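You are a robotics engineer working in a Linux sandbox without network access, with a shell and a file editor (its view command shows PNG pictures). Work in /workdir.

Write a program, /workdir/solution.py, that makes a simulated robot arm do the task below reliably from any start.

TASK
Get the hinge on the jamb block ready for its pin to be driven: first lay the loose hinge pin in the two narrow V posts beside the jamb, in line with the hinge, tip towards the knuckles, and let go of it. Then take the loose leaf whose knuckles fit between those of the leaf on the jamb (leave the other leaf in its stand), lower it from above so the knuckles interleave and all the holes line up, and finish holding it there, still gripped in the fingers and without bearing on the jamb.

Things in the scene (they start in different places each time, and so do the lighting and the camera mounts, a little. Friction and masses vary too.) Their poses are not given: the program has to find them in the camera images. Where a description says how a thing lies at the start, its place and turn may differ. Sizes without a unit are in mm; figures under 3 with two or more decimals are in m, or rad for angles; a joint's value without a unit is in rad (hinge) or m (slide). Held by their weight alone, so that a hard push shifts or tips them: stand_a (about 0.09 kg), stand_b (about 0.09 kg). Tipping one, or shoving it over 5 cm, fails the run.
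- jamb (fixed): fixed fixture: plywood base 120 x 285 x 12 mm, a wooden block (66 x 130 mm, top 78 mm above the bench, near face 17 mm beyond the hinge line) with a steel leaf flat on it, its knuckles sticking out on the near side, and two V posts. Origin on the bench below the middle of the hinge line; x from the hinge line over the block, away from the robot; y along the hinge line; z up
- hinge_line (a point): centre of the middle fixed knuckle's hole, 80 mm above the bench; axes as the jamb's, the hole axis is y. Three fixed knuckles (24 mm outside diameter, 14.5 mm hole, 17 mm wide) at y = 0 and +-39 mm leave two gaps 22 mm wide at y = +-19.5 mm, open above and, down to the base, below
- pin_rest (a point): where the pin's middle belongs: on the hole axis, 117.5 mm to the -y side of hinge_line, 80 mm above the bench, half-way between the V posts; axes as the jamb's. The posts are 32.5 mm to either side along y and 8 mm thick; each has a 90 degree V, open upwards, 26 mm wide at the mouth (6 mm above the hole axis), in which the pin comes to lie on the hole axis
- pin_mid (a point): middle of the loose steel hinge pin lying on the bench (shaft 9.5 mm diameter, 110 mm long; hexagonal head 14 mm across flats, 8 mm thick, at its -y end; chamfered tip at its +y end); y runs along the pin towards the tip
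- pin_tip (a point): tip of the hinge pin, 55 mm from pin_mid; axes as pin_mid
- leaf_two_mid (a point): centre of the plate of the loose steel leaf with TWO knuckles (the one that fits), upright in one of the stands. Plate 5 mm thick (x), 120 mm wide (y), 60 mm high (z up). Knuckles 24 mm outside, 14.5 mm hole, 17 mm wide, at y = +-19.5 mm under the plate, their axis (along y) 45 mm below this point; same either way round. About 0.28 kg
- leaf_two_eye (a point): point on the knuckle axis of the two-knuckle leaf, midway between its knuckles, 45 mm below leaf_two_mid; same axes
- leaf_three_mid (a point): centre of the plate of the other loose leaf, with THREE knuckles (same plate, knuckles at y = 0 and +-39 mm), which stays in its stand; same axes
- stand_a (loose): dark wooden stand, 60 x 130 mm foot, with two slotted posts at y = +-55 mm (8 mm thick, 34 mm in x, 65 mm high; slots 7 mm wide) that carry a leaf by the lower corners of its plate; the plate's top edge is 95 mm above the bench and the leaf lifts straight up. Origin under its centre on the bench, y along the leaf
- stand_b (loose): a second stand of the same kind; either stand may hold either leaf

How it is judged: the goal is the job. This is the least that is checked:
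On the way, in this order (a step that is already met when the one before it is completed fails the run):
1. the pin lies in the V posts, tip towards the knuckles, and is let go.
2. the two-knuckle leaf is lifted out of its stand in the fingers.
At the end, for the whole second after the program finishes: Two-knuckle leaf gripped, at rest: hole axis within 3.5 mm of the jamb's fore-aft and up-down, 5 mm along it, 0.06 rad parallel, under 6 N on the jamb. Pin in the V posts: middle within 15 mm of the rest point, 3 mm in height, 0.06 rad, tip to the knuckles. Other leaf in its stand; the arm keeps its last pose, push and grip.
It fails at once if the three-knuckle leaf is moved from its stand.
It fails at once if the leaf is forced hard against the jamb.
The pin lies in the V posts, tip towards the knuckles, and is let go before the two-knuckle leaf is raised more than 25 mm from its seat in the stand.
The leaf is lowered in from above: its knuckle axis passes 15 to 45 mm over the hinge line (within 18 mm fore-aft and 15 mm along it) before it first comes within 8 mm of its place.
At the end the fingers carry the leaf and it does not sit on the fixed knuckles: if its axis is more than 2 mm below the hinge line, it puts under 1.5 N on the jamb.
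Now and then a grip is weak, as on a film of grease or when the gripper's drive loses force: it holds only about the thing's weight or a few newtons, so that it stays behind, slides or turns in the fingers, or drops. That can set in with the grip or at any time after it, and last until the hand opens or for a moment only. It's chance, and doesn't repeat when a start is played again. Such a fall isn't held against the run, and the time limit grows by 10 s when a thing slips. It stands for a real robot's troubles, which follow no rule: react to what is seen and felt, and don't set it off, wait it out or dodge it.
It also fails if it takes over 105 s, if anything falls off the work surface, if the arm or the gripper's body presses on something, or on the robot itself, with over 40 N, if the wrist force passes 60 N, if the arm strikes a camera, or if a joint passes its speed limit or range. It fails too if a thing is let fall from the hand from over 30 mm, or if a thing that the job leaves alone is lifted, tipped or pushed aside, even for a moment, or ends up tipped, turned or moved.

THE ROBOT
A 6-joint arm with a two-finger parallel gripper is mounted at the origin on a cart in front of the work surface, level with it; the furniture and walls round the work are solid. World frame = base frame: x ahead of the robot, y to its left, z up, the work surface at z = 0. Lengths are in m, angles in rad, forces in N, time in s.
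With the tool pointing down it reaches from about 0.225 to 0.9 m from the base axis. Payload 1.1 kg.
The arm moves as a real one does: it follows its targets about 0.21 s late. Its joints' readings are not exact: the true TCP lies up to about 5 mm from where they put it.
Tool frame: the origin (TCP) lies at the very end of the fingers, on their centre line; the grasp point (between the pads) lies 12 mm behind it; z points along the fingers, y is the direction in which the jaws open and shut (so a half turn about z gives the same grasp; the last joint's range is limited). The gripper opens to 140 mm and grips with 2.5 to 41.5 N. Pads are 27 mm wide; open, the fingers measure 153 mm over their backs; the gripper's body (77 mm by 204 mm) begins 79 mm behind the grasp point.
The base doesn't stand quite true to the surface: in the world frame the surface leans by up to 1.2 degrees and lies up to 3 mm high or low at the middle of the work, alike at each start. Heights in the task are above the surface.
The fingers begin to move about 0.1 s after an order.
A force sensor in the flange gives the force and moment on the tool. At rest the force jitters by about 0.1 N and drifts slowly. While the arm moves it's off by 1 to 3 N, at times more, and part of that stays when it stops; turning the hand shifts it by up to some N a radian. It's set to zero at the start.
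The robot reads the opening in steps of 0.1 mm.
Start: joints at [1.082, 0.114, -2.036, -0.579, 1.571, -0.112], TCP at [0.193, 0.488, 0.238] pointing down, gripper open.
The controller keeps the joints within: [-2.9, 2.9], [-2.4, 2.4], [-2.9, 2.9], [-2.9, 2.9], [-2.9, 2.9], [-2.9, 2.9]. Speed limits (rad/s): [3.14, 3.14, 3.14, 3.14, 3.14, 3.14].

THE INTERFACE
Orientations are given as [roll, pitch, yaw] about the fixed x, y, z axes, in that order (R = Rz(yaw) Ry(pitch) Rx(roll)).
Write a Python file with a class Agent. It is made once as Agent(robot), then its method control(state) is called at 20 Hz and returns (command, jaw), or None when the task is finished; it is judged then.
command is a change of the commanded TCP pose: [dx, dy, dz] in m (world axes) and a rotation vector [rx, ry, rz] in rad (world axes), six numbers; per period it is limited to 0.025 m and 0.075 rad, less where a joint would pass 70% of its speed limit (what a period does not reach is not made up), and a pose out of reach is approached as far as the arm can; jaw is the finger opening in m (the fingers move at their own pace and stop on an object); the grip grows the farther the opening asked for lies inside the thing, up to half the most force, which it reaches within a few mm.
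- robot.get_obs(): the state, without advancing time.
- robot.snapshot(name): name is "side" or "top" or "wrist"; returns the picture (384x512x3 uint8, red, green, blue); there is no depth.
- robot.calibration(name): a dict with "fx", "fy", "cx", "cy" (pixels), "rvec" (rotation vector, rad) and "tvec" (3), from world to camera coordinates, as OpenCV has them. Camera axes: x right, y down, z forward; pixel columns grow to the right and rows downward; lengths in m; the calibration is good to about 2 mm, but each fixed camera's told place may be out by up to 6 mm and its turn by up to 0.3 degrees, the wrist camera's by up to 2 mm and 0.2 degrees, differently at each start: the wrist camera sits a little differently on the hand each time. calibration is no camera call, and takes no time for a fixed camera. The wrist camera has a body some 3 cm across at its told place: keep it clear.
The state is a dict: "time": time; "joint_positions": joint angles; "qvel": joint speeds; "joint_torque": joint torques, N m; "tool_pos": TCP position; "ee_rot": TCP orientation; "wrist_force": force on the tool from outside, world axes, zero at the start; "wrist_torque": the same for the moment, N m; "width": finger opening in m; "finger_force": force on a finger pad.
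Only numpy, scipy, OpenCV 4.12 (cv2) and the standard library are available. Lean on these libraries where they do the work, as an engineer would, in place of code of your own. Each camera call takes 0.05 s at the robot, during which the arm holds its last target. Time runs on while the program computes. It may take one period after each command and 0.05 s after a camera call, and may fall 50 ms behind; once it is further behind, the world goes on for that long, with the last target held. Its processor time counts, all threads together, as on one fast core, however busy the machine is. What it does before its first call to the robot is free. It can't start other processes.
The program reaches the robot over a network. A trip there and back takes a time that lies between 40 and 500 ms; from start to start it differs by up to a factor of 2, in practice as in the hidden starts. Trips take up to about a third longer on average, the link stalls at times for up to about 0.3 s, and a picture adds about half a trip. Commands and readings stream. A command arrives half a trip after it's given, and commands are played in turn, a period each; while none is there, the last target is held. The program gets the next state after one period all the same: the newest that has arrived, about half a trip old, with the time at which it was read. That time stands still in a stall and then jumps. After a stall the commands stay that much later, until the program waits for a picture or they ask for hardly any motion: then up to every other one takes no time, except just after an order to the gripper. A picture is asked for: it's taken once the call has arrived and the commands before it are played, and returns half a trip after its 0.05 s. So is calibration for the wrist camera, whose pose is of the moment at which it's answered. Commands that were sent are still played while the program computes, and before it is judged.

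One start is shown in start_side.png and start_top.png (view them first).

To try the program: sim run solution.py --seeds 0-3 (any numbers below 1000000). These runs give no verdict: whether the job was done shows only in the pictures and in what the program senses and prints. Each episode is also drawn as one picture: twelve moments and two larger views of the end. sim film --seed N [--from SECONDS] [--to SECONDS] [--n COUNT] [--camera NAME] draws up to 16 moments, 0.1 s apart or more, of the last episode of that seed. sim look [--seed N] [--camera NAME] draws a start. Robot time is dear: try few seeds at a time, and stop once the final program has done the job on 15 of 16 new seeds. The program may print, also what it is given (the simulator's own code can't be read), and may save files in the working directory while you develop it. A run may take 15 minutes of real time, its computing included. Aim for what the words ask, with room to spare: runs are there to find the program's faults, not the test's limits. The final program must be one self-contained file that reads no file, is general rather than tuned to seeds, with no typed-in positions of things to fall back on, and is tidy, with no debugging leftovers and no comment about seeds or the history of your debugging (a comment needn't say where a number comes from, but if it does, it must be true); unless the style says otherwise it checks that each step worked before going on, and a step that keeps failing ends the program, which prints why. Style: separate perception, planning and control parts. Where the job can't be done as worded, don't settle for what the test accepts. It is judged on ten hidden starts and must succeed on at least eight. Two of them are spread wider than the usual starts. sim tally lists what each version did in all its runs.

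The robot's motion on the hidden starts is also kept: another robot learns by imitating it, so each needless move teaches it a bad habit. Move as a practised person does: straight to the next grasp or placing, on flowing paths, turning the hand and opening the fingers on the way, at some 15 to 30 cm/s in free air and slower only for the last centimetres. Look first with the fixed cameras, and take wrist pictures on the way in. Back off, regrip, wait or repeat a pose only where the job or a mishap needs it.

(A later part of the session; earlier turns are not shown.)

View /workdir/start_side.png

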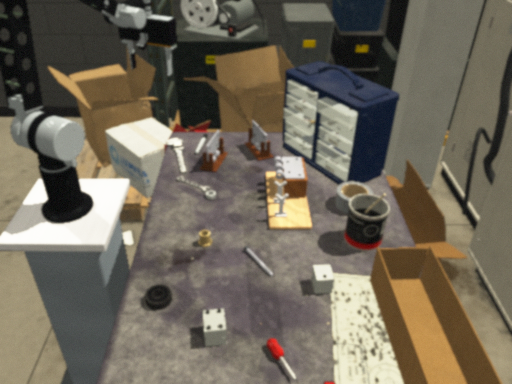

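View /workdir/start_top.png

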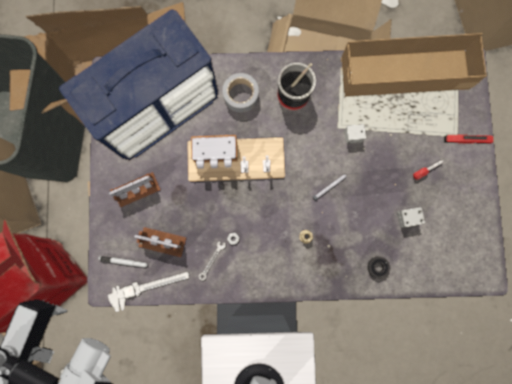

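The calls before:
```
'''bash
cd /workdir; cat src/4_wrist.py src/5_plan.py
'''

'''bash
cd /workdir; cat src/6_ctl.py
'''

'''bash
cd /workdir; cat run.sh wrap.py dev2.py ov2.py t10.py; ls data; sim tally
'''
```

```text
# ======================================================================================================
# Perception: measuring with the wrist camera
# ======================================================================================================

class WristView(View):
    """A wrist picture, with the hand that shows in it."""

    def __init__(self, picture, lens, mount, tool, opening):
        super().__init__(picture, lens, tool @ mount)
        self.tool = tool
        self.pads, self.fingers = Body(pads_model(opening), tool), Body(hand_model(opening, BODY_IN_PICTURE), tool)

    @property
    def hand(self):
        return [self.pads, self.fingers]


def calibrate_mount(view):
    """The camera's true pose on the hand, from where the open finger pads show in its picture."""
    pads, support = refine(view, view.pads, [], view.tool, [2 * MM] * 3 + [0.002] * 3, (7, 4, 2.5, 1.5))
    if support < 0.6:
        raise Mishap("the wrist camera does not show the finger pads")
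    return inv(pads.pose) @ view.pose


def measure(view, body, others, doubt, spread):
    """Fit a body that may be up to `doubt` to the side of where it is given."""
    others, prior = [*others, *view.hand], body.pose
    if doubt:
        shifts = span(doubt, 1.5 * MM)
        body = search(view, body, others, grid(shifts, shifts, span(0.008, 0.008), about_z=span(0.025, 0.025)))
        prior = body.pose
    return refine(view, body, others, prior, spread, (5, 3, 2, 1.5))


def measure_pin(view, pin, jamb):
    """The pin lying under the hand, tried both ways round."""
    spread = (0.01, 0.01, 0.01, 0.002, 0.002, 0.05)
    first = measure(view, pin, [jamb], 0.018, spread)
    fits = first, measure(view, end_for_end(first[0]), [jamb], 0.009, spread)
    pin, support = max(fits, key=lambda fit: fit[1] + 0.2 * head_evidence(view, fit[0].pose))
    if support < 0.6:
        raise Mishap("it is not under the hand")
    return pin


def measure_jamb(view, jamb, held, doubt):
    jamb, support = measure(view, jamb, [held], doubt, (0.01, 0.01, 0.01, 0.01, 0.01, 0.03))
    if support < 0.5:
        raise Mishap("the wrist camera does not show the jamb")
    return jamb


def measure_leaf_in_stand(view, stand):
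    """The stand under the hand and the leaf in it, which has some play in its slots."""
    stand, _ = measure(view, stand, [Body(LEAF_TWO, stand.pose @ LEAF_SEAT)], 0.015, (0.01, 0.01, 0.01, 0.003, 0.003, 0.05))
    seat, others = stand.pose @ LEAF_SEAT, [stand, *view.hand]
    leaf = search(view, Body(LEAF_TWO, seat), others, grid(span(0.002, 0.001), span(0.008, 0.001)))
    leaf, support = refine(view, leaf, others, seat, (0.002, 0.005, 0.0004, 0.002, 0.03, 0.015))
    return stand, leaf if support > 0.6 else None


def measure_held(view, held, others, depth):
    """Where a gripped body is now: it can have turned between the pads, and slid by up to `depth` out of them."""
    others, pivot = [*others, *view.hand], view.tool @ frame((0, 0, -0.01))
    jaw_axis = abs(held.pose[:3, :3].T @ view.tool[:3, 1]).round()     # in the body's frame
    shift_spread = np.where(jaw_axis, 0.1 * MM, (0.01, 0.01, max(1 * MM, depth / 3)))
    turn_spread = np.where(jaw_axis, 0.1, 0.001 if jaw_axis[0] else 0.02)
    spread = np.r_[shift_spread, turn_spread]
    found, support = refine(view, held, others, held.pose, spread)
    if support < 0.7:
        slips = grid(span(0.015, 0.001), 0, np.arange(-0.003, depth + MM, 0.003), about_y=span(0.24, 0.03))
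        for turn in (0, -0.45, 0.45):
            to_pivot = inv(held.pose) @ pivot
            rival = held.at(pivot @ frame(rotvec=(0, turn, 0)) @ inv(to_pivot))
            rival = search(view, rival, others, to_pivot @ slips @ inv(to_pivot))
            rival, rival_support = refine(view, rival, others, rival.pose, spread)
            if rival_support > support + 0.08:
                found, support = rival, rival_support
    return found, support


# ======================================================================================================
# Planning
# ======================================================================================================

FAST, BRISK, SLOW = 0.28, 0.16, 0.05    # m/s
GENTLE, CREEP = 0.03, 0.006             # m/s, between the knuckles and when feeling for them
TURN_RATE = 1.2                         # rad/s
SMOOTHING = 9                           # periods over which speed changes and corners are blended
CRUISE_HEIGHT = 0.135                   # takes the fingertips and the pin over the jamb and the leaves
LOOK_OPENING, GRASP_OPENING = 0.06, 0.024
OPEN_HAND, NARROW_HAND = hand_model(LOOK_OPENING, BODY_AND_CAMERA), hand_model(GRASP_OPENING, BODY_AND_CAMERA)
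LOOK_HEIGHT = 0.065                     # above a grasp
WRIST_RANGE = 2.7                       # how far the last joint is used either way

# The hand in the frame of the thing it holds: fingers down, wrist camera towards the thing's +y end.
FINGERS_DOWN = from_euler((0, 0, 0), (np.pi, 0, np.pi / 2))
PIN_GRIP = frame((0, -7 * MM, -3.8 * MM)) @ FINGERS_DOWN     # at the balance point, fingertips clear of the bench


def waypoint(pose):
    """Position, roll, pitch and yaw of a hand pose, with the yaw that the last joint can reach."""
    roll, pitch, yaw = Rotation.from_matrix(pose[:3, :3]).as_euler("xyz")
    middle = shoulder_angle(pose)
    return np.r_[pose[:3, 3], roll % (2 * np.pi), pitch, middle + (yaw - middle + np.pi) % (2 * np.pi) - np.pi]


def shoulder_angle(pose):
    """About where the first joint stands for this hand pose; the last joint is at zero for the same yaw."""
    x, y = pose[:2, 3]
    return np.arctan2(y, x) - np.arcsin(0.059 / np.hypot(x, y))


def smooth_path(start, legs):
    """One hand pose per period through the legs, each (pose, speed), with rounded corners and soft ends."""
    points = np.array([waypoint(start)] + [waypoint(pose) for pose, _ in legs])
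    change = np.diff(points, axis=0)
    durations = np.maximum(norm(change[:, :3], axis=1) / [speed for _, speed in legs], norm(change[:, 3:], axis=1) / TURN_RATE)
    times = np.r_[0, np.cumsum(durations + 1e-6)]
    ticks = np.arange(2 - SMOOTHING, np.ceil(times[-1] / PERIOD) + SMOOTHING) * PERIOD
    window = np.hanning(SMOOTHING + 2)[1:-1]
    path = np.array([np.convolve(np.interp(ticks, times, axis), window / window.sum(), "valid") for axis in points.T])
    return [from_euler(point[:3], point[3:]) for point in path.T]


def at_height(pose, height):
    return raised(pose, max(0, height - pose[2, 3]))


def lift_off(start):
    """A leg that leaves a support slowly, so that the arm does not swerve as it starts."""
    return [(raised(start, 8 * MM), SLOW)]


def clearance(hand, poses, obstacles):
    """The least gap between the hand, at any of the poses, and the obstacles."""
    hands = [Body(hand, pose) for pose in poses]
    return min((min(hand.gap(other), other.gap(hand)) for hand in hands for other in obstacles), default=np.inf)


def transfer(start, goal, tall_things, height=CRUISE_HEIGHT):
    """Legs that rise to a safe height, cross over and ease down on the goal, bowing towards the base if need be."""
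    if norm(goal[:2, 3] - start[:2, 3]) < 0.03:
        return [(at_height(start, goal[2, 3]), BRISK), (goal, BRISK)]
    up, over = waypoint(at_height(start, height)), waypoint(at_height(raised(goal, 5 * MM), height))

    def legs(bow):
        middle, near = (up + over) / 2, over + (up - over) * min(0.3, 0.025 / norm(over[:3] - up[:3]))
        middle[:2] *= 1 - bow / norm(middle[:2])
        crossing = [(up, BRISK), (middle, FAST), (near, FAST), (over, BRISK)]
        return [(from_euler(point[:3], point[3:]), speed) for point, speed in crossing] + approach(goal, 5 * MM)

    return first_clear([legs(bow) for bow in (0, 0.04, 0.08, 0.12)], 0.012,
                       lambda legs: clearance(OPEN_HAND, smooth_path(start, legs)[::3], tall_things))


def first_clear(options, margin, gap_of):
    """The first option whose gap is at least the margin, or else the one with the widest gap."""
    gaps = []
    for option in options:
        gaps.append(gap_of(option))
        if gaps[-1] >= margin:
            break
    return options[np.argmax(gaps)]


def approach(goal, last=0.012, speed=SLOW):
    """Legs that line the hand up over the goal and come straight down on it, slowly at the end."""
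    return [(raised(goal, last), BRISK), (goal, speed)]


def over_pin(tool, pin, jamb):
    """Where to look at the pin from, with the hand the way round that is in the wrist's range and turns least in all."""
    def turning(grip):
        grasp = pin.pose @ grip
        yaws = [waypoint(pose)[5] for pose in (tool, grasp, jamb.pose @ PIN_REST @ grip, jamb.pose @ FINGERS_DOWN)]
        return abs(np.diff(yaws)) @ (0.5, 1, 1) + 100 * (abs(yaws[1] - shoulder_angle(grasp)) > WRIST_RANGE)

    grasp = pin.pose @ min((PIN_GRIP, PIN_GRIP @ HALF_TURN), key=turning)
    return first_clear([raised(grasp, LOOK_HEIGHT), at_height(grasp, 0.11)], 0.015,
                       lambda over: clearance(OPEN_HAND, [over], [jamb]))


def pin_grasp(tool, pin, jamb):
    """The hand pose for gripping the pin the way round the hand is now, moved along the pin if the jamb is in the way."""
    grip = min((PIN_GRIP, PIN_GRIP @ HALF_TURN), key=lambda grip: norm(twist(inv(tool) @ pin.pose @ grip)[3:]))
    level = frame(rotvec=-twist(PIN_ON_BENCH)[3:])
    grasps = [pin.pose @ frame((0, shift * MM, 0)) @ level @ grip for shift in (0, -8, 10, 20)]
    grasp = first_clear(grasps, 2 * MM, lambda grasp: clearance(NARROW_HAND, [grasp], [jamb]))
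    if clearance(NARROW_HAND, [grasp], [jamb]) < -1 * MM:
        raise Mishap("the pin lies too close to the jamb for the fingers")
    return grasp


@dataclass(frozen=True)
class LeafGrip:
    pose: np.ndarray        # of the hand, in the leaf's frame
    width: float            # of the leaf between the pads

    @property
    def opening(self):
        return self.width + 0.019


def choose_leaf_grip(leaf_pose, tall_things, low_things):
    """On the plate's faces, upright if there is room, or leaning away from what is tall; failing that, by its ends."""
    leans = [(0, 0), (0.2, 0), (0.35, 0), (0.5, 0), (0.5, 0.012), (0.6, 0.015), (0.65, 0.03)]
    grips = [LeafGrip(frame((0, -side * shift, -0.01), (side * lean, 0, 0)) @ FINGERS_DOWN, PLATE_THICKNESS)
             for lean, shift in leans for side in (1, -1)]
    grips += [LeafGrip(end_grip(lean), PLATE_WIDTH) for lean in (0.2, 0.35)]

    def gap_of(grip):
        hand, poses = hand_model(grip.opening, BODY_AND_CAMERA), [leaf_pose @ grip.pose]
        return min(clearance(hand, poses, tall_things), clearance(hand, poses, low_things) + 0.008)

    grip = first_clear(grips, 0.016, gap_of)
    if gap_of(grip) < 0.004:
        raise Mishap("there is no room for the hand at the two-knuckle leaf")
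    return grip


def end_grip(lean):
    """The hand on the ends of the plate, leaning towards the leaf's -x side, with the camera on the other."""
    return frame((0, 0, 0.015), (0, -lean, 0)) @ frame((0, 0, -0.022)) @ from_euler((0, 0, 0), (np.pi, 0, 0))


def hand_for(place, in_hand):
    """The hand pose that brings a thing, held at the pose `in_hand` in the tool frame, to its place."""
    return place @ inv(in_hand)


def leaf_place(jamb, height=0.0):
    """The leaf's pose with its knuckle axis this far above the hinge line."""
    return raised(jamb.pose @ HINGE_LINE @ inv(LEAF_EYE), height)
```

```text
# ======================================================================================================
# Control: the arm
# ======================================================================================================

FIRM = 8    # N on a pad


class Arm:
    """The arm's target and its latest state. Generator methods yield one (command, jaw) per period."""

    def __init__(self, robot):
        self.robot = robot
        self.lens = robot.calibration("wrist")
        self.state = robot.get_obs()
        self.target, self.jaw = self.pose, self.state["width"]
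        self.mount = inv(self.pose) @ inv(frame(self.lens["tvec"], self.lens["rvec"]))
        self.gripped_width = None

    @property
    def pose(self):
        return from_euler(self.state["tool_pos"], self.state["ee_rot"])

    @property
    def force(self):
        return np.array(self.state["wrist_force"])

    @property
    def holding(self):
        return self.gripped_width is not None and self.state["width"] > self.gripped_width - 3 * MM

    def open(self, opening):
        self.jaw, self.gripped_width = opening, None

    def step(self, pose):
        command = np.r_[pose[:3, 3] - self.target[:3, 3], twist(pose @ inv(self.target))[3:]]
        self.target = pose
        return command, self.jaw

    def hold(self, periods):
        for _ in range(periods):
            yield self.step(self.target)

    def move(self, legs, opening):
        """Follow the legs with an empty hand, taking the fingers to the opening once well under way."""
        path = smooth_path(self.target, legs)
        for count, pose in enumerate(path):
            if count == min(SMOOTHING + 4, len(path) // 2):
                self.open(opening)
            yield self.step(pose)

    def carry(self, legs):
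        """Follow the legs with a thing in the fingers; come to a stop if it is lost."""
        for pose in smooth_path(self.target, legs):
            if not self.holding:
                lost_at, last = self.pose, waypoint(self.target)
                for share in np.cumsum([0.8, 0.6, 0.4, 0.2]):
                    yield self.step(from_euler(*np.split(last + share * (waypoint(pose) - last), 2)))
                raise Dropped(lost_at)
            yield self.step(pose)

    def lower(self, legs, limit=4.5):
        """Follow the legs down, but ease off at once if the wrist force changes by `limit` or the grip goes slack.

        Returns how far above the end that happened, or 0."""
        at_rest, path = self.force, smooth_path(self.target, legs)
        for pose in path + path[-1:] * 3:
            slack = self.gripped_width is not None and self.state["finger_force"] < FIRM
            if slack or norm(self.force - at_rest) > limit:
                stop = self.pose
                while norm(way := raised(stop, 1 * MM)[:3, 3] - self.target[:3, 3]) > 0.1 * MM:
                    yield self.step(frame(way * min(1, 0.015 / norm(way))) @ self.target)
                return stop[2, 3] - path[-1][2, 3]
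            yield self.step(pose)
        return 0

    def grip(self, width, opening):
        """Close the fingers until they press firmly on something that wide; after a weak grip, open them and try anew."""
        for _ in range(2):
            self.jaw, pressing = max(0.0, width - 0.012), 0
            for _ in range(40):
                yield self.step(self.target)
                pressing += abs(self.state["width"] - width) < 1.5 * MM
                if pressing and self.state["finger_force"] > FIRM:
                    self.gripped_width = width
                    return
                if pressing > 8 or self.state["width"] < width - 3 * MM:
                    break
            self.open(opening)
            yield from self.hold(16)
            if pressing <= 8:
                break
        raise Mishap("the fingers got no firm grip")

    def overhead_view(self):
        lens = self.robot.calibration("top")
        return View(self.robot.snapshot("top"), lens, inv(frame(lens["tvec"], lens["rvec"])))

    def wrist_view(self):
        """Let the arm catch up with its target and take a wrist picture."""
        yield from self.hold(6)
        picture = self.robot.snapshot("wrist")
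        self.state = self.robot.get_obs()
        if self.gripped_width is not None and not self.holding:
            raise Dropped(self.pose)
        return WristView(picture, self.lens, self.mount, self.pose, self.state["width"])


class Dropped(Mishap):
    def __init__(self, hand_pose):
        super().__init__("it slipped out of the fingers")
        self.hand_pose = hand_pose


# ======================================================================================================
# Control: the job
# ======================================================================================================

TRIES = 4
AIM_HEIGHT = 0.8 * MM   # of the knuckle axis over the hinge line: the middle of what is free of contact
SEATED = -3 * MM        # the same when the plate sits on the fixed knuckles


class Job:
    """The steps of the job and what is known of the scene."""

    def __init__(self, arm):
        self.arm = arm
        self.start_view = view = arm.overhead_view()
        self.jamb = self.jamb_from_above = find_jamb(view)
        self.stands, self.tall_things = find_stands(view), find_cabinet(view)
        self.pin = find_pin(view, self.jamb, self.stands)
        self.leaf_grip = self.plan_leaf_grip()
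        self.overhead_error = np.eye(4)     # takes what the overhead camera finds to where the arm finds it
        self.in_hand = None                 # pose of the gripped thing in the tool frame
        self.first_look = True

    def run(self):
        yield from self.persist("pin", self.pin_step)
        yield from self.persist("leaf", self.leaf_step)

    def persist(self, name, step):
        for _ in range(TRIES):
            try:
                return (yield from step())
            except Mishap as mishap:
                print(f"Trouble with the {name}: {mishap}.")
        raise Mishap(f"the {name} step failed {TRIES} times")

    def travel(self, goal, opening):
        """Take the empty hand to the goal."""
        arm = self.arm
        if arm.gripped_width is not None:
            arm.open(opening)
        if not np.allclose(arm.target, goal, atol=0.004):
            yield from arm.move(transfer(arm.target, goal, self.tall_things), opening)
        arm.open(opening)

    def look(self):
        """A wrist view. The first one also shows how the camera sits on the hand and where the arm's target is."""
        arm = self.arm
        view = yield from arm.wrist_view()
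        if self.first_look:
            arm.mount, self.first_look = calibrate_mount(view), False
            arm.target, view.pose = view.tool, view.tool @ arm.mount
        return view

    def adopt_jamb(self, jamb):
        """Take the wrist camera's jamb, and shift with it all that was found from above."""
        error = frame(jamb.position - self.jamb_from_above.position)
        change = error @ inv(self.overhead_error)
        self.stands = [stand.at(change @ stand.pose) for stand in self.stands]
        self.tall_things = [thing.at(change @ thing.pose) for thing in self.tall_things]
        self.jamb, self.overhead_error = jamb, error

    # ---- The pin ----

    def pin_step(self):
        """Lay the pin, and check it from above once the arm is out of the way, over the leaf."""
        if self.pin is not None:
            yield from self.pick_pin()
        if self.arm.holding:
            try:
                yield from self.lay_pin()
            except Dropped as dropped:
                yield from self.look_for_pin(dropped.hand_pose)
                raise
        yield from self.go_over_leaf()
        view = self.arm.overhead_view()
        if not pin_lies_in_posts(view, self.start_view, self.jamb_from_above):
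            pin = find_pin(view, self.jamb_from_above, self.stands)
            self.pin = pin.at(self.overhead_error @ pin.pose)
            raise Mishap("it is not in the posts")

    def pick_pin(self):
        arm, pin, self.pin = self.arm, self.pin, None
        yield from self.travel(over_pin(arm.target, pin, self.jamb), LOOK_OPENING)
        pin = measure_pin((yield from self.look()), pin, self.jamb)
        grasp, self.pin = pin_grasp(arm.target, pin, self.jamb), pin
        arm.open(GRASP_OPENING)
        if (yield from arm.lower(approach(grasp))) > 8 * MM:
            raise Mishap("the fingers met something on the way down")
        yield from arm.grip(PIN_THICKNESS, GRASP_OPENING)
        self.in_hand, self.pin = inv(arm.pose) @ pin.pose, None

    def lay_pin(self):
        arm = self.arm
        over = raised(hand_for(self.jamb.pose @ PIN_REST, self.in_hand), 0.04)
        yield from arm.carry(lift_off(arm.target) + transfer(arm.target, over, self.tall_things))
        view = yield from self.look()
        pin = Body(PIN, view.tool @ self.in_hand)
        self.adopt_jamb(measure_jamb(view, self.jamb, pin, 0.018))
        seen, support = measure_held(view, pin, [self.jamb], 0.002)
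        slip = twist(inv(pin.pose) @ seen.pose)
        if support > 0.5 and (norm(slip[:3]) > 2 * MM or norm(slip[3:]) > 0.06):
            self.in_hand = inv(view.tool) @ seen.pose
        if (yield from arm.lower(approach(hand_for(raised(self.jamb.pose @ PIN_REST, 2.5 * MM), self.in_hand)))) > 0.015:
            raise Mishap("it did not get down to the posts")
        arm.open(GRASP_OPENING)
        yield from arm.hold(4)

    def look_for_pin(self, lost_at):
        """Look down where the pin was lost. If it is not seen there, the overhead camera has to find it."""
        yield from self.travel(at_height(lost_at, CRUISE_HEIGHT), 0.1)
        with contextlib.suppress(Mishap):
            self.pin = find_pin((yield from self.look()), self.jamb, self.stands)

    # ---- The leaf ----

    def plan_leaf_grip(self):
        leaf_two, leaf_three = (stand.pose @ LEAF_SEAT for stand in self.stands)
        return choose_leaf_grip(leaf_two, self.tall_things, [self.jamb, Body(LEAF_THREE, leaf_three)])

    def go_over_leaf(self):
        over = raised(self.stands[0].pose @ LEAF_SEAT @ self.leaf_grip.pose, LOOK_HEIGHT)
        yield from self.travel(over, max(LOOK_OPENING, self.leaf_grip.opening))

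    def leaf_step(self):
        if not self.arm.holding:
            yield from self.pick_leaf()
        yield from self.insert_leaf()

    def pick_leaf(self):
        arm, grip = self.arm, self.leaf_grip
        yield from self.go_over_leaf()
        view = yield from self.look()
        stand, leaf = measure_leaf_in_stand(view, self.stands[0])
        if leaf is None:
            raise Mishap("it is not in its stand")
        self.stands[0] = stand
        if two_knuckle_evidence(view, leaf.pose, [stand, *view.hand]) < -0.3:
            self.stands.reverse()
            self.leaf_grip = self.plan_leaf_grip()
            raise Mishap("this one has three knuckles")
        arm.open(grip.opening)
        if (yield from arm.lower(approach(leaf.pose @ grip.pose))) > 0:
            raise Mishap("the fingers met something on the way down")
        yield from arm.grip(grip.width, grip.opening)
        self.in_hand = inv(grip.pose)

    def hand_at_hinge(self, height, aside=0.0):
        return hand_for(leaf_place(self.jamb, height) @ frame((aside, 0, 0)), self.in_hand)

    def insert_leaf(self):
        """Carry the leaf so high that it clears everything even if it slides, look, lower it in and true it up."""
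        arm = self.arm
        over = self.hand_at_hinge(0.062, -0.03)     # a little aside, where the leaf does not show against steel
        yield from arm.carry(lift_off(arm.target) + transfer(arm.target, over, self.tall_things, over[2, 3] + 0.016))
        yield from self.look_at_hinge(0.006)
        hanging, aim = arm.force, AIM_HEIGHT
        legs = self.way_in(aim)
        for _ in range(TRIES + 1):
            yield from arm.lower(legs, 3.0)
            slip = yield from self.look_at_hinge(0)
            error = twist(inv(leaf_place(self.jamb, aim) @ LEAF_EYE) @ arm.pose @ self.in_hand @ LEAF_EYE)
            bearing = arm.force[2] - hanging[2] > 1.5 and aim == AIM_HEIGHT
            legs = self.way_in(aim) if error[2] > 0.01 else [(self.hand_at_hinge(aim), GENTLE / 2)]
            if slip > 2 * MM and error[2] < 0.01 and self.leaf_grip.width == PLATE_THICKNESS:
                yield from self.regrip_on_knuckles()
                legs = [(self.hand_at_hinge(aim), GENTLE / 2)]
            elif slip < 2 * MM and abs(error[:3]).max() < 1.3 * MM and norm(error[3:]) < 0.025:
                if not bearing:
                    return
                aim += 1 * MM
                legs = [(self.hand_at_hinge(aim), GENTLE / 2)]
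        raise Mishap("it does not settle in line with the hinge")

    def way_in(self, aim):
        return [(self.hand_at_hinge(0.038), BRISK / 2)] + approach(self.hand_at_hinge(aim), 0.025, GENTLE)

    def look_at_hinge(self, doubt):
        """Measure the jamb and the leaf in one picture. Returns how far the knuckles have slipped in the fingers."""
        view = yield from self.look()
        before = Body(LEAF_TWO, view.tool @ self.in_hand)
        self.jamb = measure_jamb(view, self.jamb, before, doubt)
        leaf, support = measure_held(view, before, [self.jamb], 0.036)
        if support < 0.45:
            raise Mishap("the wrist camera cannot make it out in the fingers")
        self.in_hand = inv(view.tool) @ leaf.pose
        return norm(apply(leaf.pose, LEAF_EYE[:3, 3]) - apply(before.pose, LEAF_EYE[:3, 3]))

    def regrip_on_knuckles(self):
        """Stand the slipping leaf on the fixed knuckles, loosen the fingers around it and take a fresh grip."""
        arm, grip = self.arm, self.leaf_grip
        yield from arm.lower([(self.hand_at_hinge(SEATED + 1 * MM), GENTLE / 2)])
        arm.open(grip.width + 4 * MM)
        yield from arm.hold(5)
        yield from arm.move([(leaf_place(self.jamb, SEATED) @ grip.pose, GENTLE)], arm.jaw)
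        yield from arm.hold(4)
        yield from arm.grip(grip.width, arm.jaw)
        self.in_hand = inv(grip.pose)


class Agent:
    def __init__(self, robot):
        self.arm = Arm(robot)
        self.commands = self.run()

    def run(self):
        try:
            yield from Job(self.arm).run()
            print("Done: the pin lies in the posts and the leaf is held in line with the hinge.")
        except Mishap as mishap:
            print(f"Stopped: {mishap}.")

    def control(self, state):
        self.arm.state = state
        return next(self.commands, None)
```

```text
#!/bin/bash
# usage: run.sh seeds [extra python]
cat src/*.py wrap.py > devrun.py; echo "$2" >> devrun.py
sim run devrun.py --seeds $1 > last.txt 2>&1
python3 - <<'P'
import re,os
s=None
for l in open('last.txt'):
    m=re.match(r'seed (\d+):',l)
    if m:s=m[1]
    m=re.search(r'FILE (\S+)',l)
    if m and os.path.exists(m[1]): os.rename(m[1],'data/s%s.pkl'%s)
P
grep -v FILE last.txt

# ---- dev recorder
import pickle as _pk, time as _tm
np.set_printoptions(precision=1,suppress=True,linewidth=200)
REC=dict(pics=[],log=[],notes=[]);PROBE=0;INJECT=None;DUMP=0;FN='data/r_%d.pkl'%(_tm.time()*1e5);SUP=[]
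def show(T):
    return np.r_[T[:3,3]*1e3,np.degrees(Rotation.from_matrix(T[:3,:3]).as_euler('xyz'))]
def note(name,view=None,quiet=(),**k):
    print('%.1f'%REC['now'],name,*['%s=%s'%(a,show(b.pose) if isinstance(b,Body) else (np.round(b,1) if np.ndim(b) else round(float(b),2))) for a,b in k.items() if a not in quiet and b is not None],'q',*['%.2f'%x for x in SUP[-2:]]);SUP.clear()
    REC['notes'].append(dict(name=name,pic=len(REC['pics'])-1,cam=None if view is None else view.pose,tool=getattr(view,'tool',None),**{a:(b.pose if isinstance(b,Body) else b) for a,b in k.items() if b is not None}))
def _hook(name,after):
    f=globals()[name]
    def g(*a,**k):
        r=f(*a,**k);after(r,*a,**k);return r
    globals()[name]=g
_hook('refine',lambda r,*a,**k:SUP.append(r[1]))
_hook('find_pin',lambda r,v,*a:note('top',v,pin=r,head=head_evidence(v,r.pose)))
_hook('measure_pin',lambda r,v,p,j:note('pin',v,pin=r,d=show(inv(p.pose)@r.pose)[[0,1,5]],head=head_evidence(v,r.pose),mount=show(inv(v.tool)@v.pose)[:3]))
_hook('pin_lies_in_posts',lambda r,v,*a:note('check',v,ok=int(r)))
_hook('measure_leaf_in_stand',lambda r,v,s,*a:note('leaf',v,stand=r[0],leaf=r[1],quiet=('leaf',),rel=None if r[1] is None else show(inv(r[0].pose)@r[1].pose)))
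def _held(r,v,h,o,*a):
    j=o[0];P=h.model is PIN
    note('posts' if P else 'hinge',v,jamb=j,**{'pin' if P else 'leaf':r[0]},prior=h,quiet=('pin','leaf','prior'),s=r[1],d=show(inv(h.pose)@r[0].pose)[:4],err=show(inv(j.pose@PIN_REST if P else leaf_place(j)@LEAF_EYE)@r[0].pose@(np.eye(4) if P else LEAF_EYE)),lag=(v.tool[:3,3]-REC['log'][-1][1][:3,3])*1e3,Fz=REC['pics'][-1]['obs']['wrist_force'][2])
_hook('measure_held',_held)
_hook('choose_leaf_grip',lambda r,L,t,l:print('leafgrip',show(L)[[0,1,5]],show(r.pose),'gap %.0f'%(clearance(NARROW_HAND,[L@r.pose],t)*1e3)))
class _Rob:
    def __init__(s,r): s.r=r
    def get_obs(s): return s.r.get_obs()
    def calibration(s,n):
        c=s.r.calibration(n);REC[n]=c;return c
    def snapshot(s,n):
        im=s.r.snapshot(n);o=s.r.get_obs();REC['now']=o['time']
        REC['pics'].append(dict(cam=n,im=im,obs=o));_pk.dump(REC,open(FN,'wb')) if len(REC['pics'])>1 and DUMP else 0;return im
def _probe(arm):
    if not arm.holding: return
    yield from arm.hold(3)
    f0=arm.force[2];z0=arm.pose[2,3];out=[]
    for k in range(70):
        yield arm.step(raised(arm.target,-.0002));yield from arm.hold(1)
        if arm.force[2]-f0>1.5: break
    print('probe: contact after %.1f mm'%((z0-arm.pose[2,3])*1e3))
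_A=Agent
class Agent(_A):
    def __init__(s,r):
        print('FILE',FN);REC['now']=0;super().__init__(_Rob(r))
        if PROBE: s.commands=itertools.chain(s.commands,_probe(s.arm))
    def control(s,st):
        REC['now']=st['time']
        try: c=super().control(st)
        except Exception:
            import traceback;print(traceback.format_exc());c=None
        if c is not None and INJECT: c=INJECT(s,st,c)
        REC['log'].append((st,s.arm.target.copy(),s.arm.jaw))
        if c is None or len(REC['log'])%150==0 and 0:
            _pk.dump(REC,open(FN,'wb'))
        return c

def inject(width,cond,jaw,n):
    box={'n':n,'on':False,'k':0}
    def f(s,st,c):
        if not box['on'] and s.arm.gripped_width==width:
            box['k']+=1
            if cond(s.arm,box['k']): box['on']=True;print('INJECT at %.1f'%st['time'],s.arm.target[:3,3]*1e3)
        if box['on'] and box['n']>0:
            box['n']-=1
            if s.arm.gripped_width is None: box['n']=0
            else: return c[0],jaw
        return c
    return f

_low=Arm.lower
def _lower(s,*a,**k):
    f0=s.force;m=0;g=_low(s,*a,**k)
    while True:
        m=max(m,norm(s.force-f0))
        try: c=next(g)
        except StopIteration as e:
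            print('   lower dF %.1f short %.1f'%(m,e.value*1e3));return e.value
        yield c
Arm.lower=_lower
import glob
exec(''.join(open(f).read() for f in sorted(glob.glob('src/*.py'))))
import pickle,time
_s=open('dev.py').read();exec(_s[_s.index('np.set_print'):])
from scipy.optimize import least_squares
exec(open('dev2.py').read())
import sys
ims=[]
for s in sys.argv[1].split(','):
  d=pickle.load(open(f'data/s{s}.pkl','rb'))
  for n in [n for n in d['notes'] if n['name']=='pin'][:1]:
    p=d['pics'][n['pic']];v=WristView(p['im'],d['wrist'],inv(n['tool'])@n['cam'],n['tool'],p['obs']['width'])
    o=draw(v,p['im'],[Body(PIN,n['pin'])],v.hand,k=6,crop=(205,110,255,305)).copy();cv2.putText(o,s,(2,14),0,.5,(0,255,255));ims.append(o)
tile(ims,W=2100)
exec(open('dev2.py').read())
for f in sorted(glob.glob('data/s[0-9]*.pkl')):
  d=pickle.load(open(f,'rb'))
  for n in [n for n in d['notes'] if n['name']=='pin'][:2]:
    p=d['pics'][n['pic']];v=WristView(p['im'],d['wrist'],inv(n['tool'])@n['cam'],n['tool'],p['obs']['width'])
    b=Body(PIN,n['pin']);fl=b.at(b.pose@inv(PIN_ON_BENCH)@HALF_TURN@PIN_ON_BENCH);sp=(0.01, 0.01, 0.01, 0.002, 0.002, 0.05)
    (b1,q1),(b2,q2)=measure(v,b,[],0,sp),measure(v,fl,[],.018,sp)
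    print(f,'%.2f %.2f  ev %.2f %.2f'%(q1,q2,head_evidence(v,b1.pose),head_evidence(v,b2.pose)),show(inv(b.pose)@b2.pose)[:3])
M.pkl
g_1799221164059.pkl
g_1799221164226.pkl
g_1799221164309.pkl
g_1799221164569.pkl
s0.pkl
s1.pkl
s156.pkl
s165.pkl
s169.pkl
s2.pkl
s200.pkl
s201.pkl
s202.pkl
s203.pkl
s204.pkl
s205.pkl
s3.pkl
s31.pkl
s36.pkl
s37.pkl
s71.pkl
scout.pkl
sslip0.pkl
version 1, grab.py: 4 runs, on seeds 0-3; peak wrist force 0 N, highest fall 0 mm, largest shift of a thing to be left alone 0 mm
version 2, scout.py: 1 runs, on seeds 0; peak wrist force 1 N, highest fall 0 mm, largest shift of a thing to be left alone 0 mm
version 3, devrun.py: 1 runs, on seeds 0; peak wrist force 47 N, highest fall 0 mm, largest shift of a thing to be left alone 2 mm
version 4, devrun.py: 4 runs, on seeds 0-3; peak wrist force 44 N, highest fall 0 mm, largest shift of a thing to be left alone 2 mm
version 5, devrun.py: 4 runs, on seeds 2,31,36-37; peak wrist force 26 N, highest fall 2 mm, largest shift of a thing to be left alone 1 mm
version 6, devrun.py: 6 runs, on seeds 31,36,71,156,165,169; peak wrist force 7 N, highest fall 0 mm, largest shift of a thing to be left alone 4 mm
version 7, devrun.py: 1 runs, on seeds 200; peak wrist force 6 N, highest fall 33 mm, largest shift of a thing to be left alone 2 mm
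version 8, devrun.py: 1 runs, on seeds 201; peak wrist force 6 N, highest fall 0 mm, largest shift of a thing to be left alone 1 mm
version 9, devrun.py: 1 runs, on seeds 202; peak wrist force 33 N, highest fall 14 mm, largest shift of a thing to be left alone 2 mm
version 10, devrun.py: 1 runs, on seeds 203; peak wrist force 1 N, highest fall 0 mm, largest shift of a thing to be left alone 0 mm
version 11, devrun.py: 1 runs, on seeds 204; peak wrist force 5 N, highest fall 87 mm, largest shift of a thing to be left alone 1 mm
version 12, devrun.py: 1 runs, on seeds 205; peak wrist force 4 N, highest fall 8 mm, largest shift of a thing to be left alone 2 mm
The program as it stands hasn't run.
```

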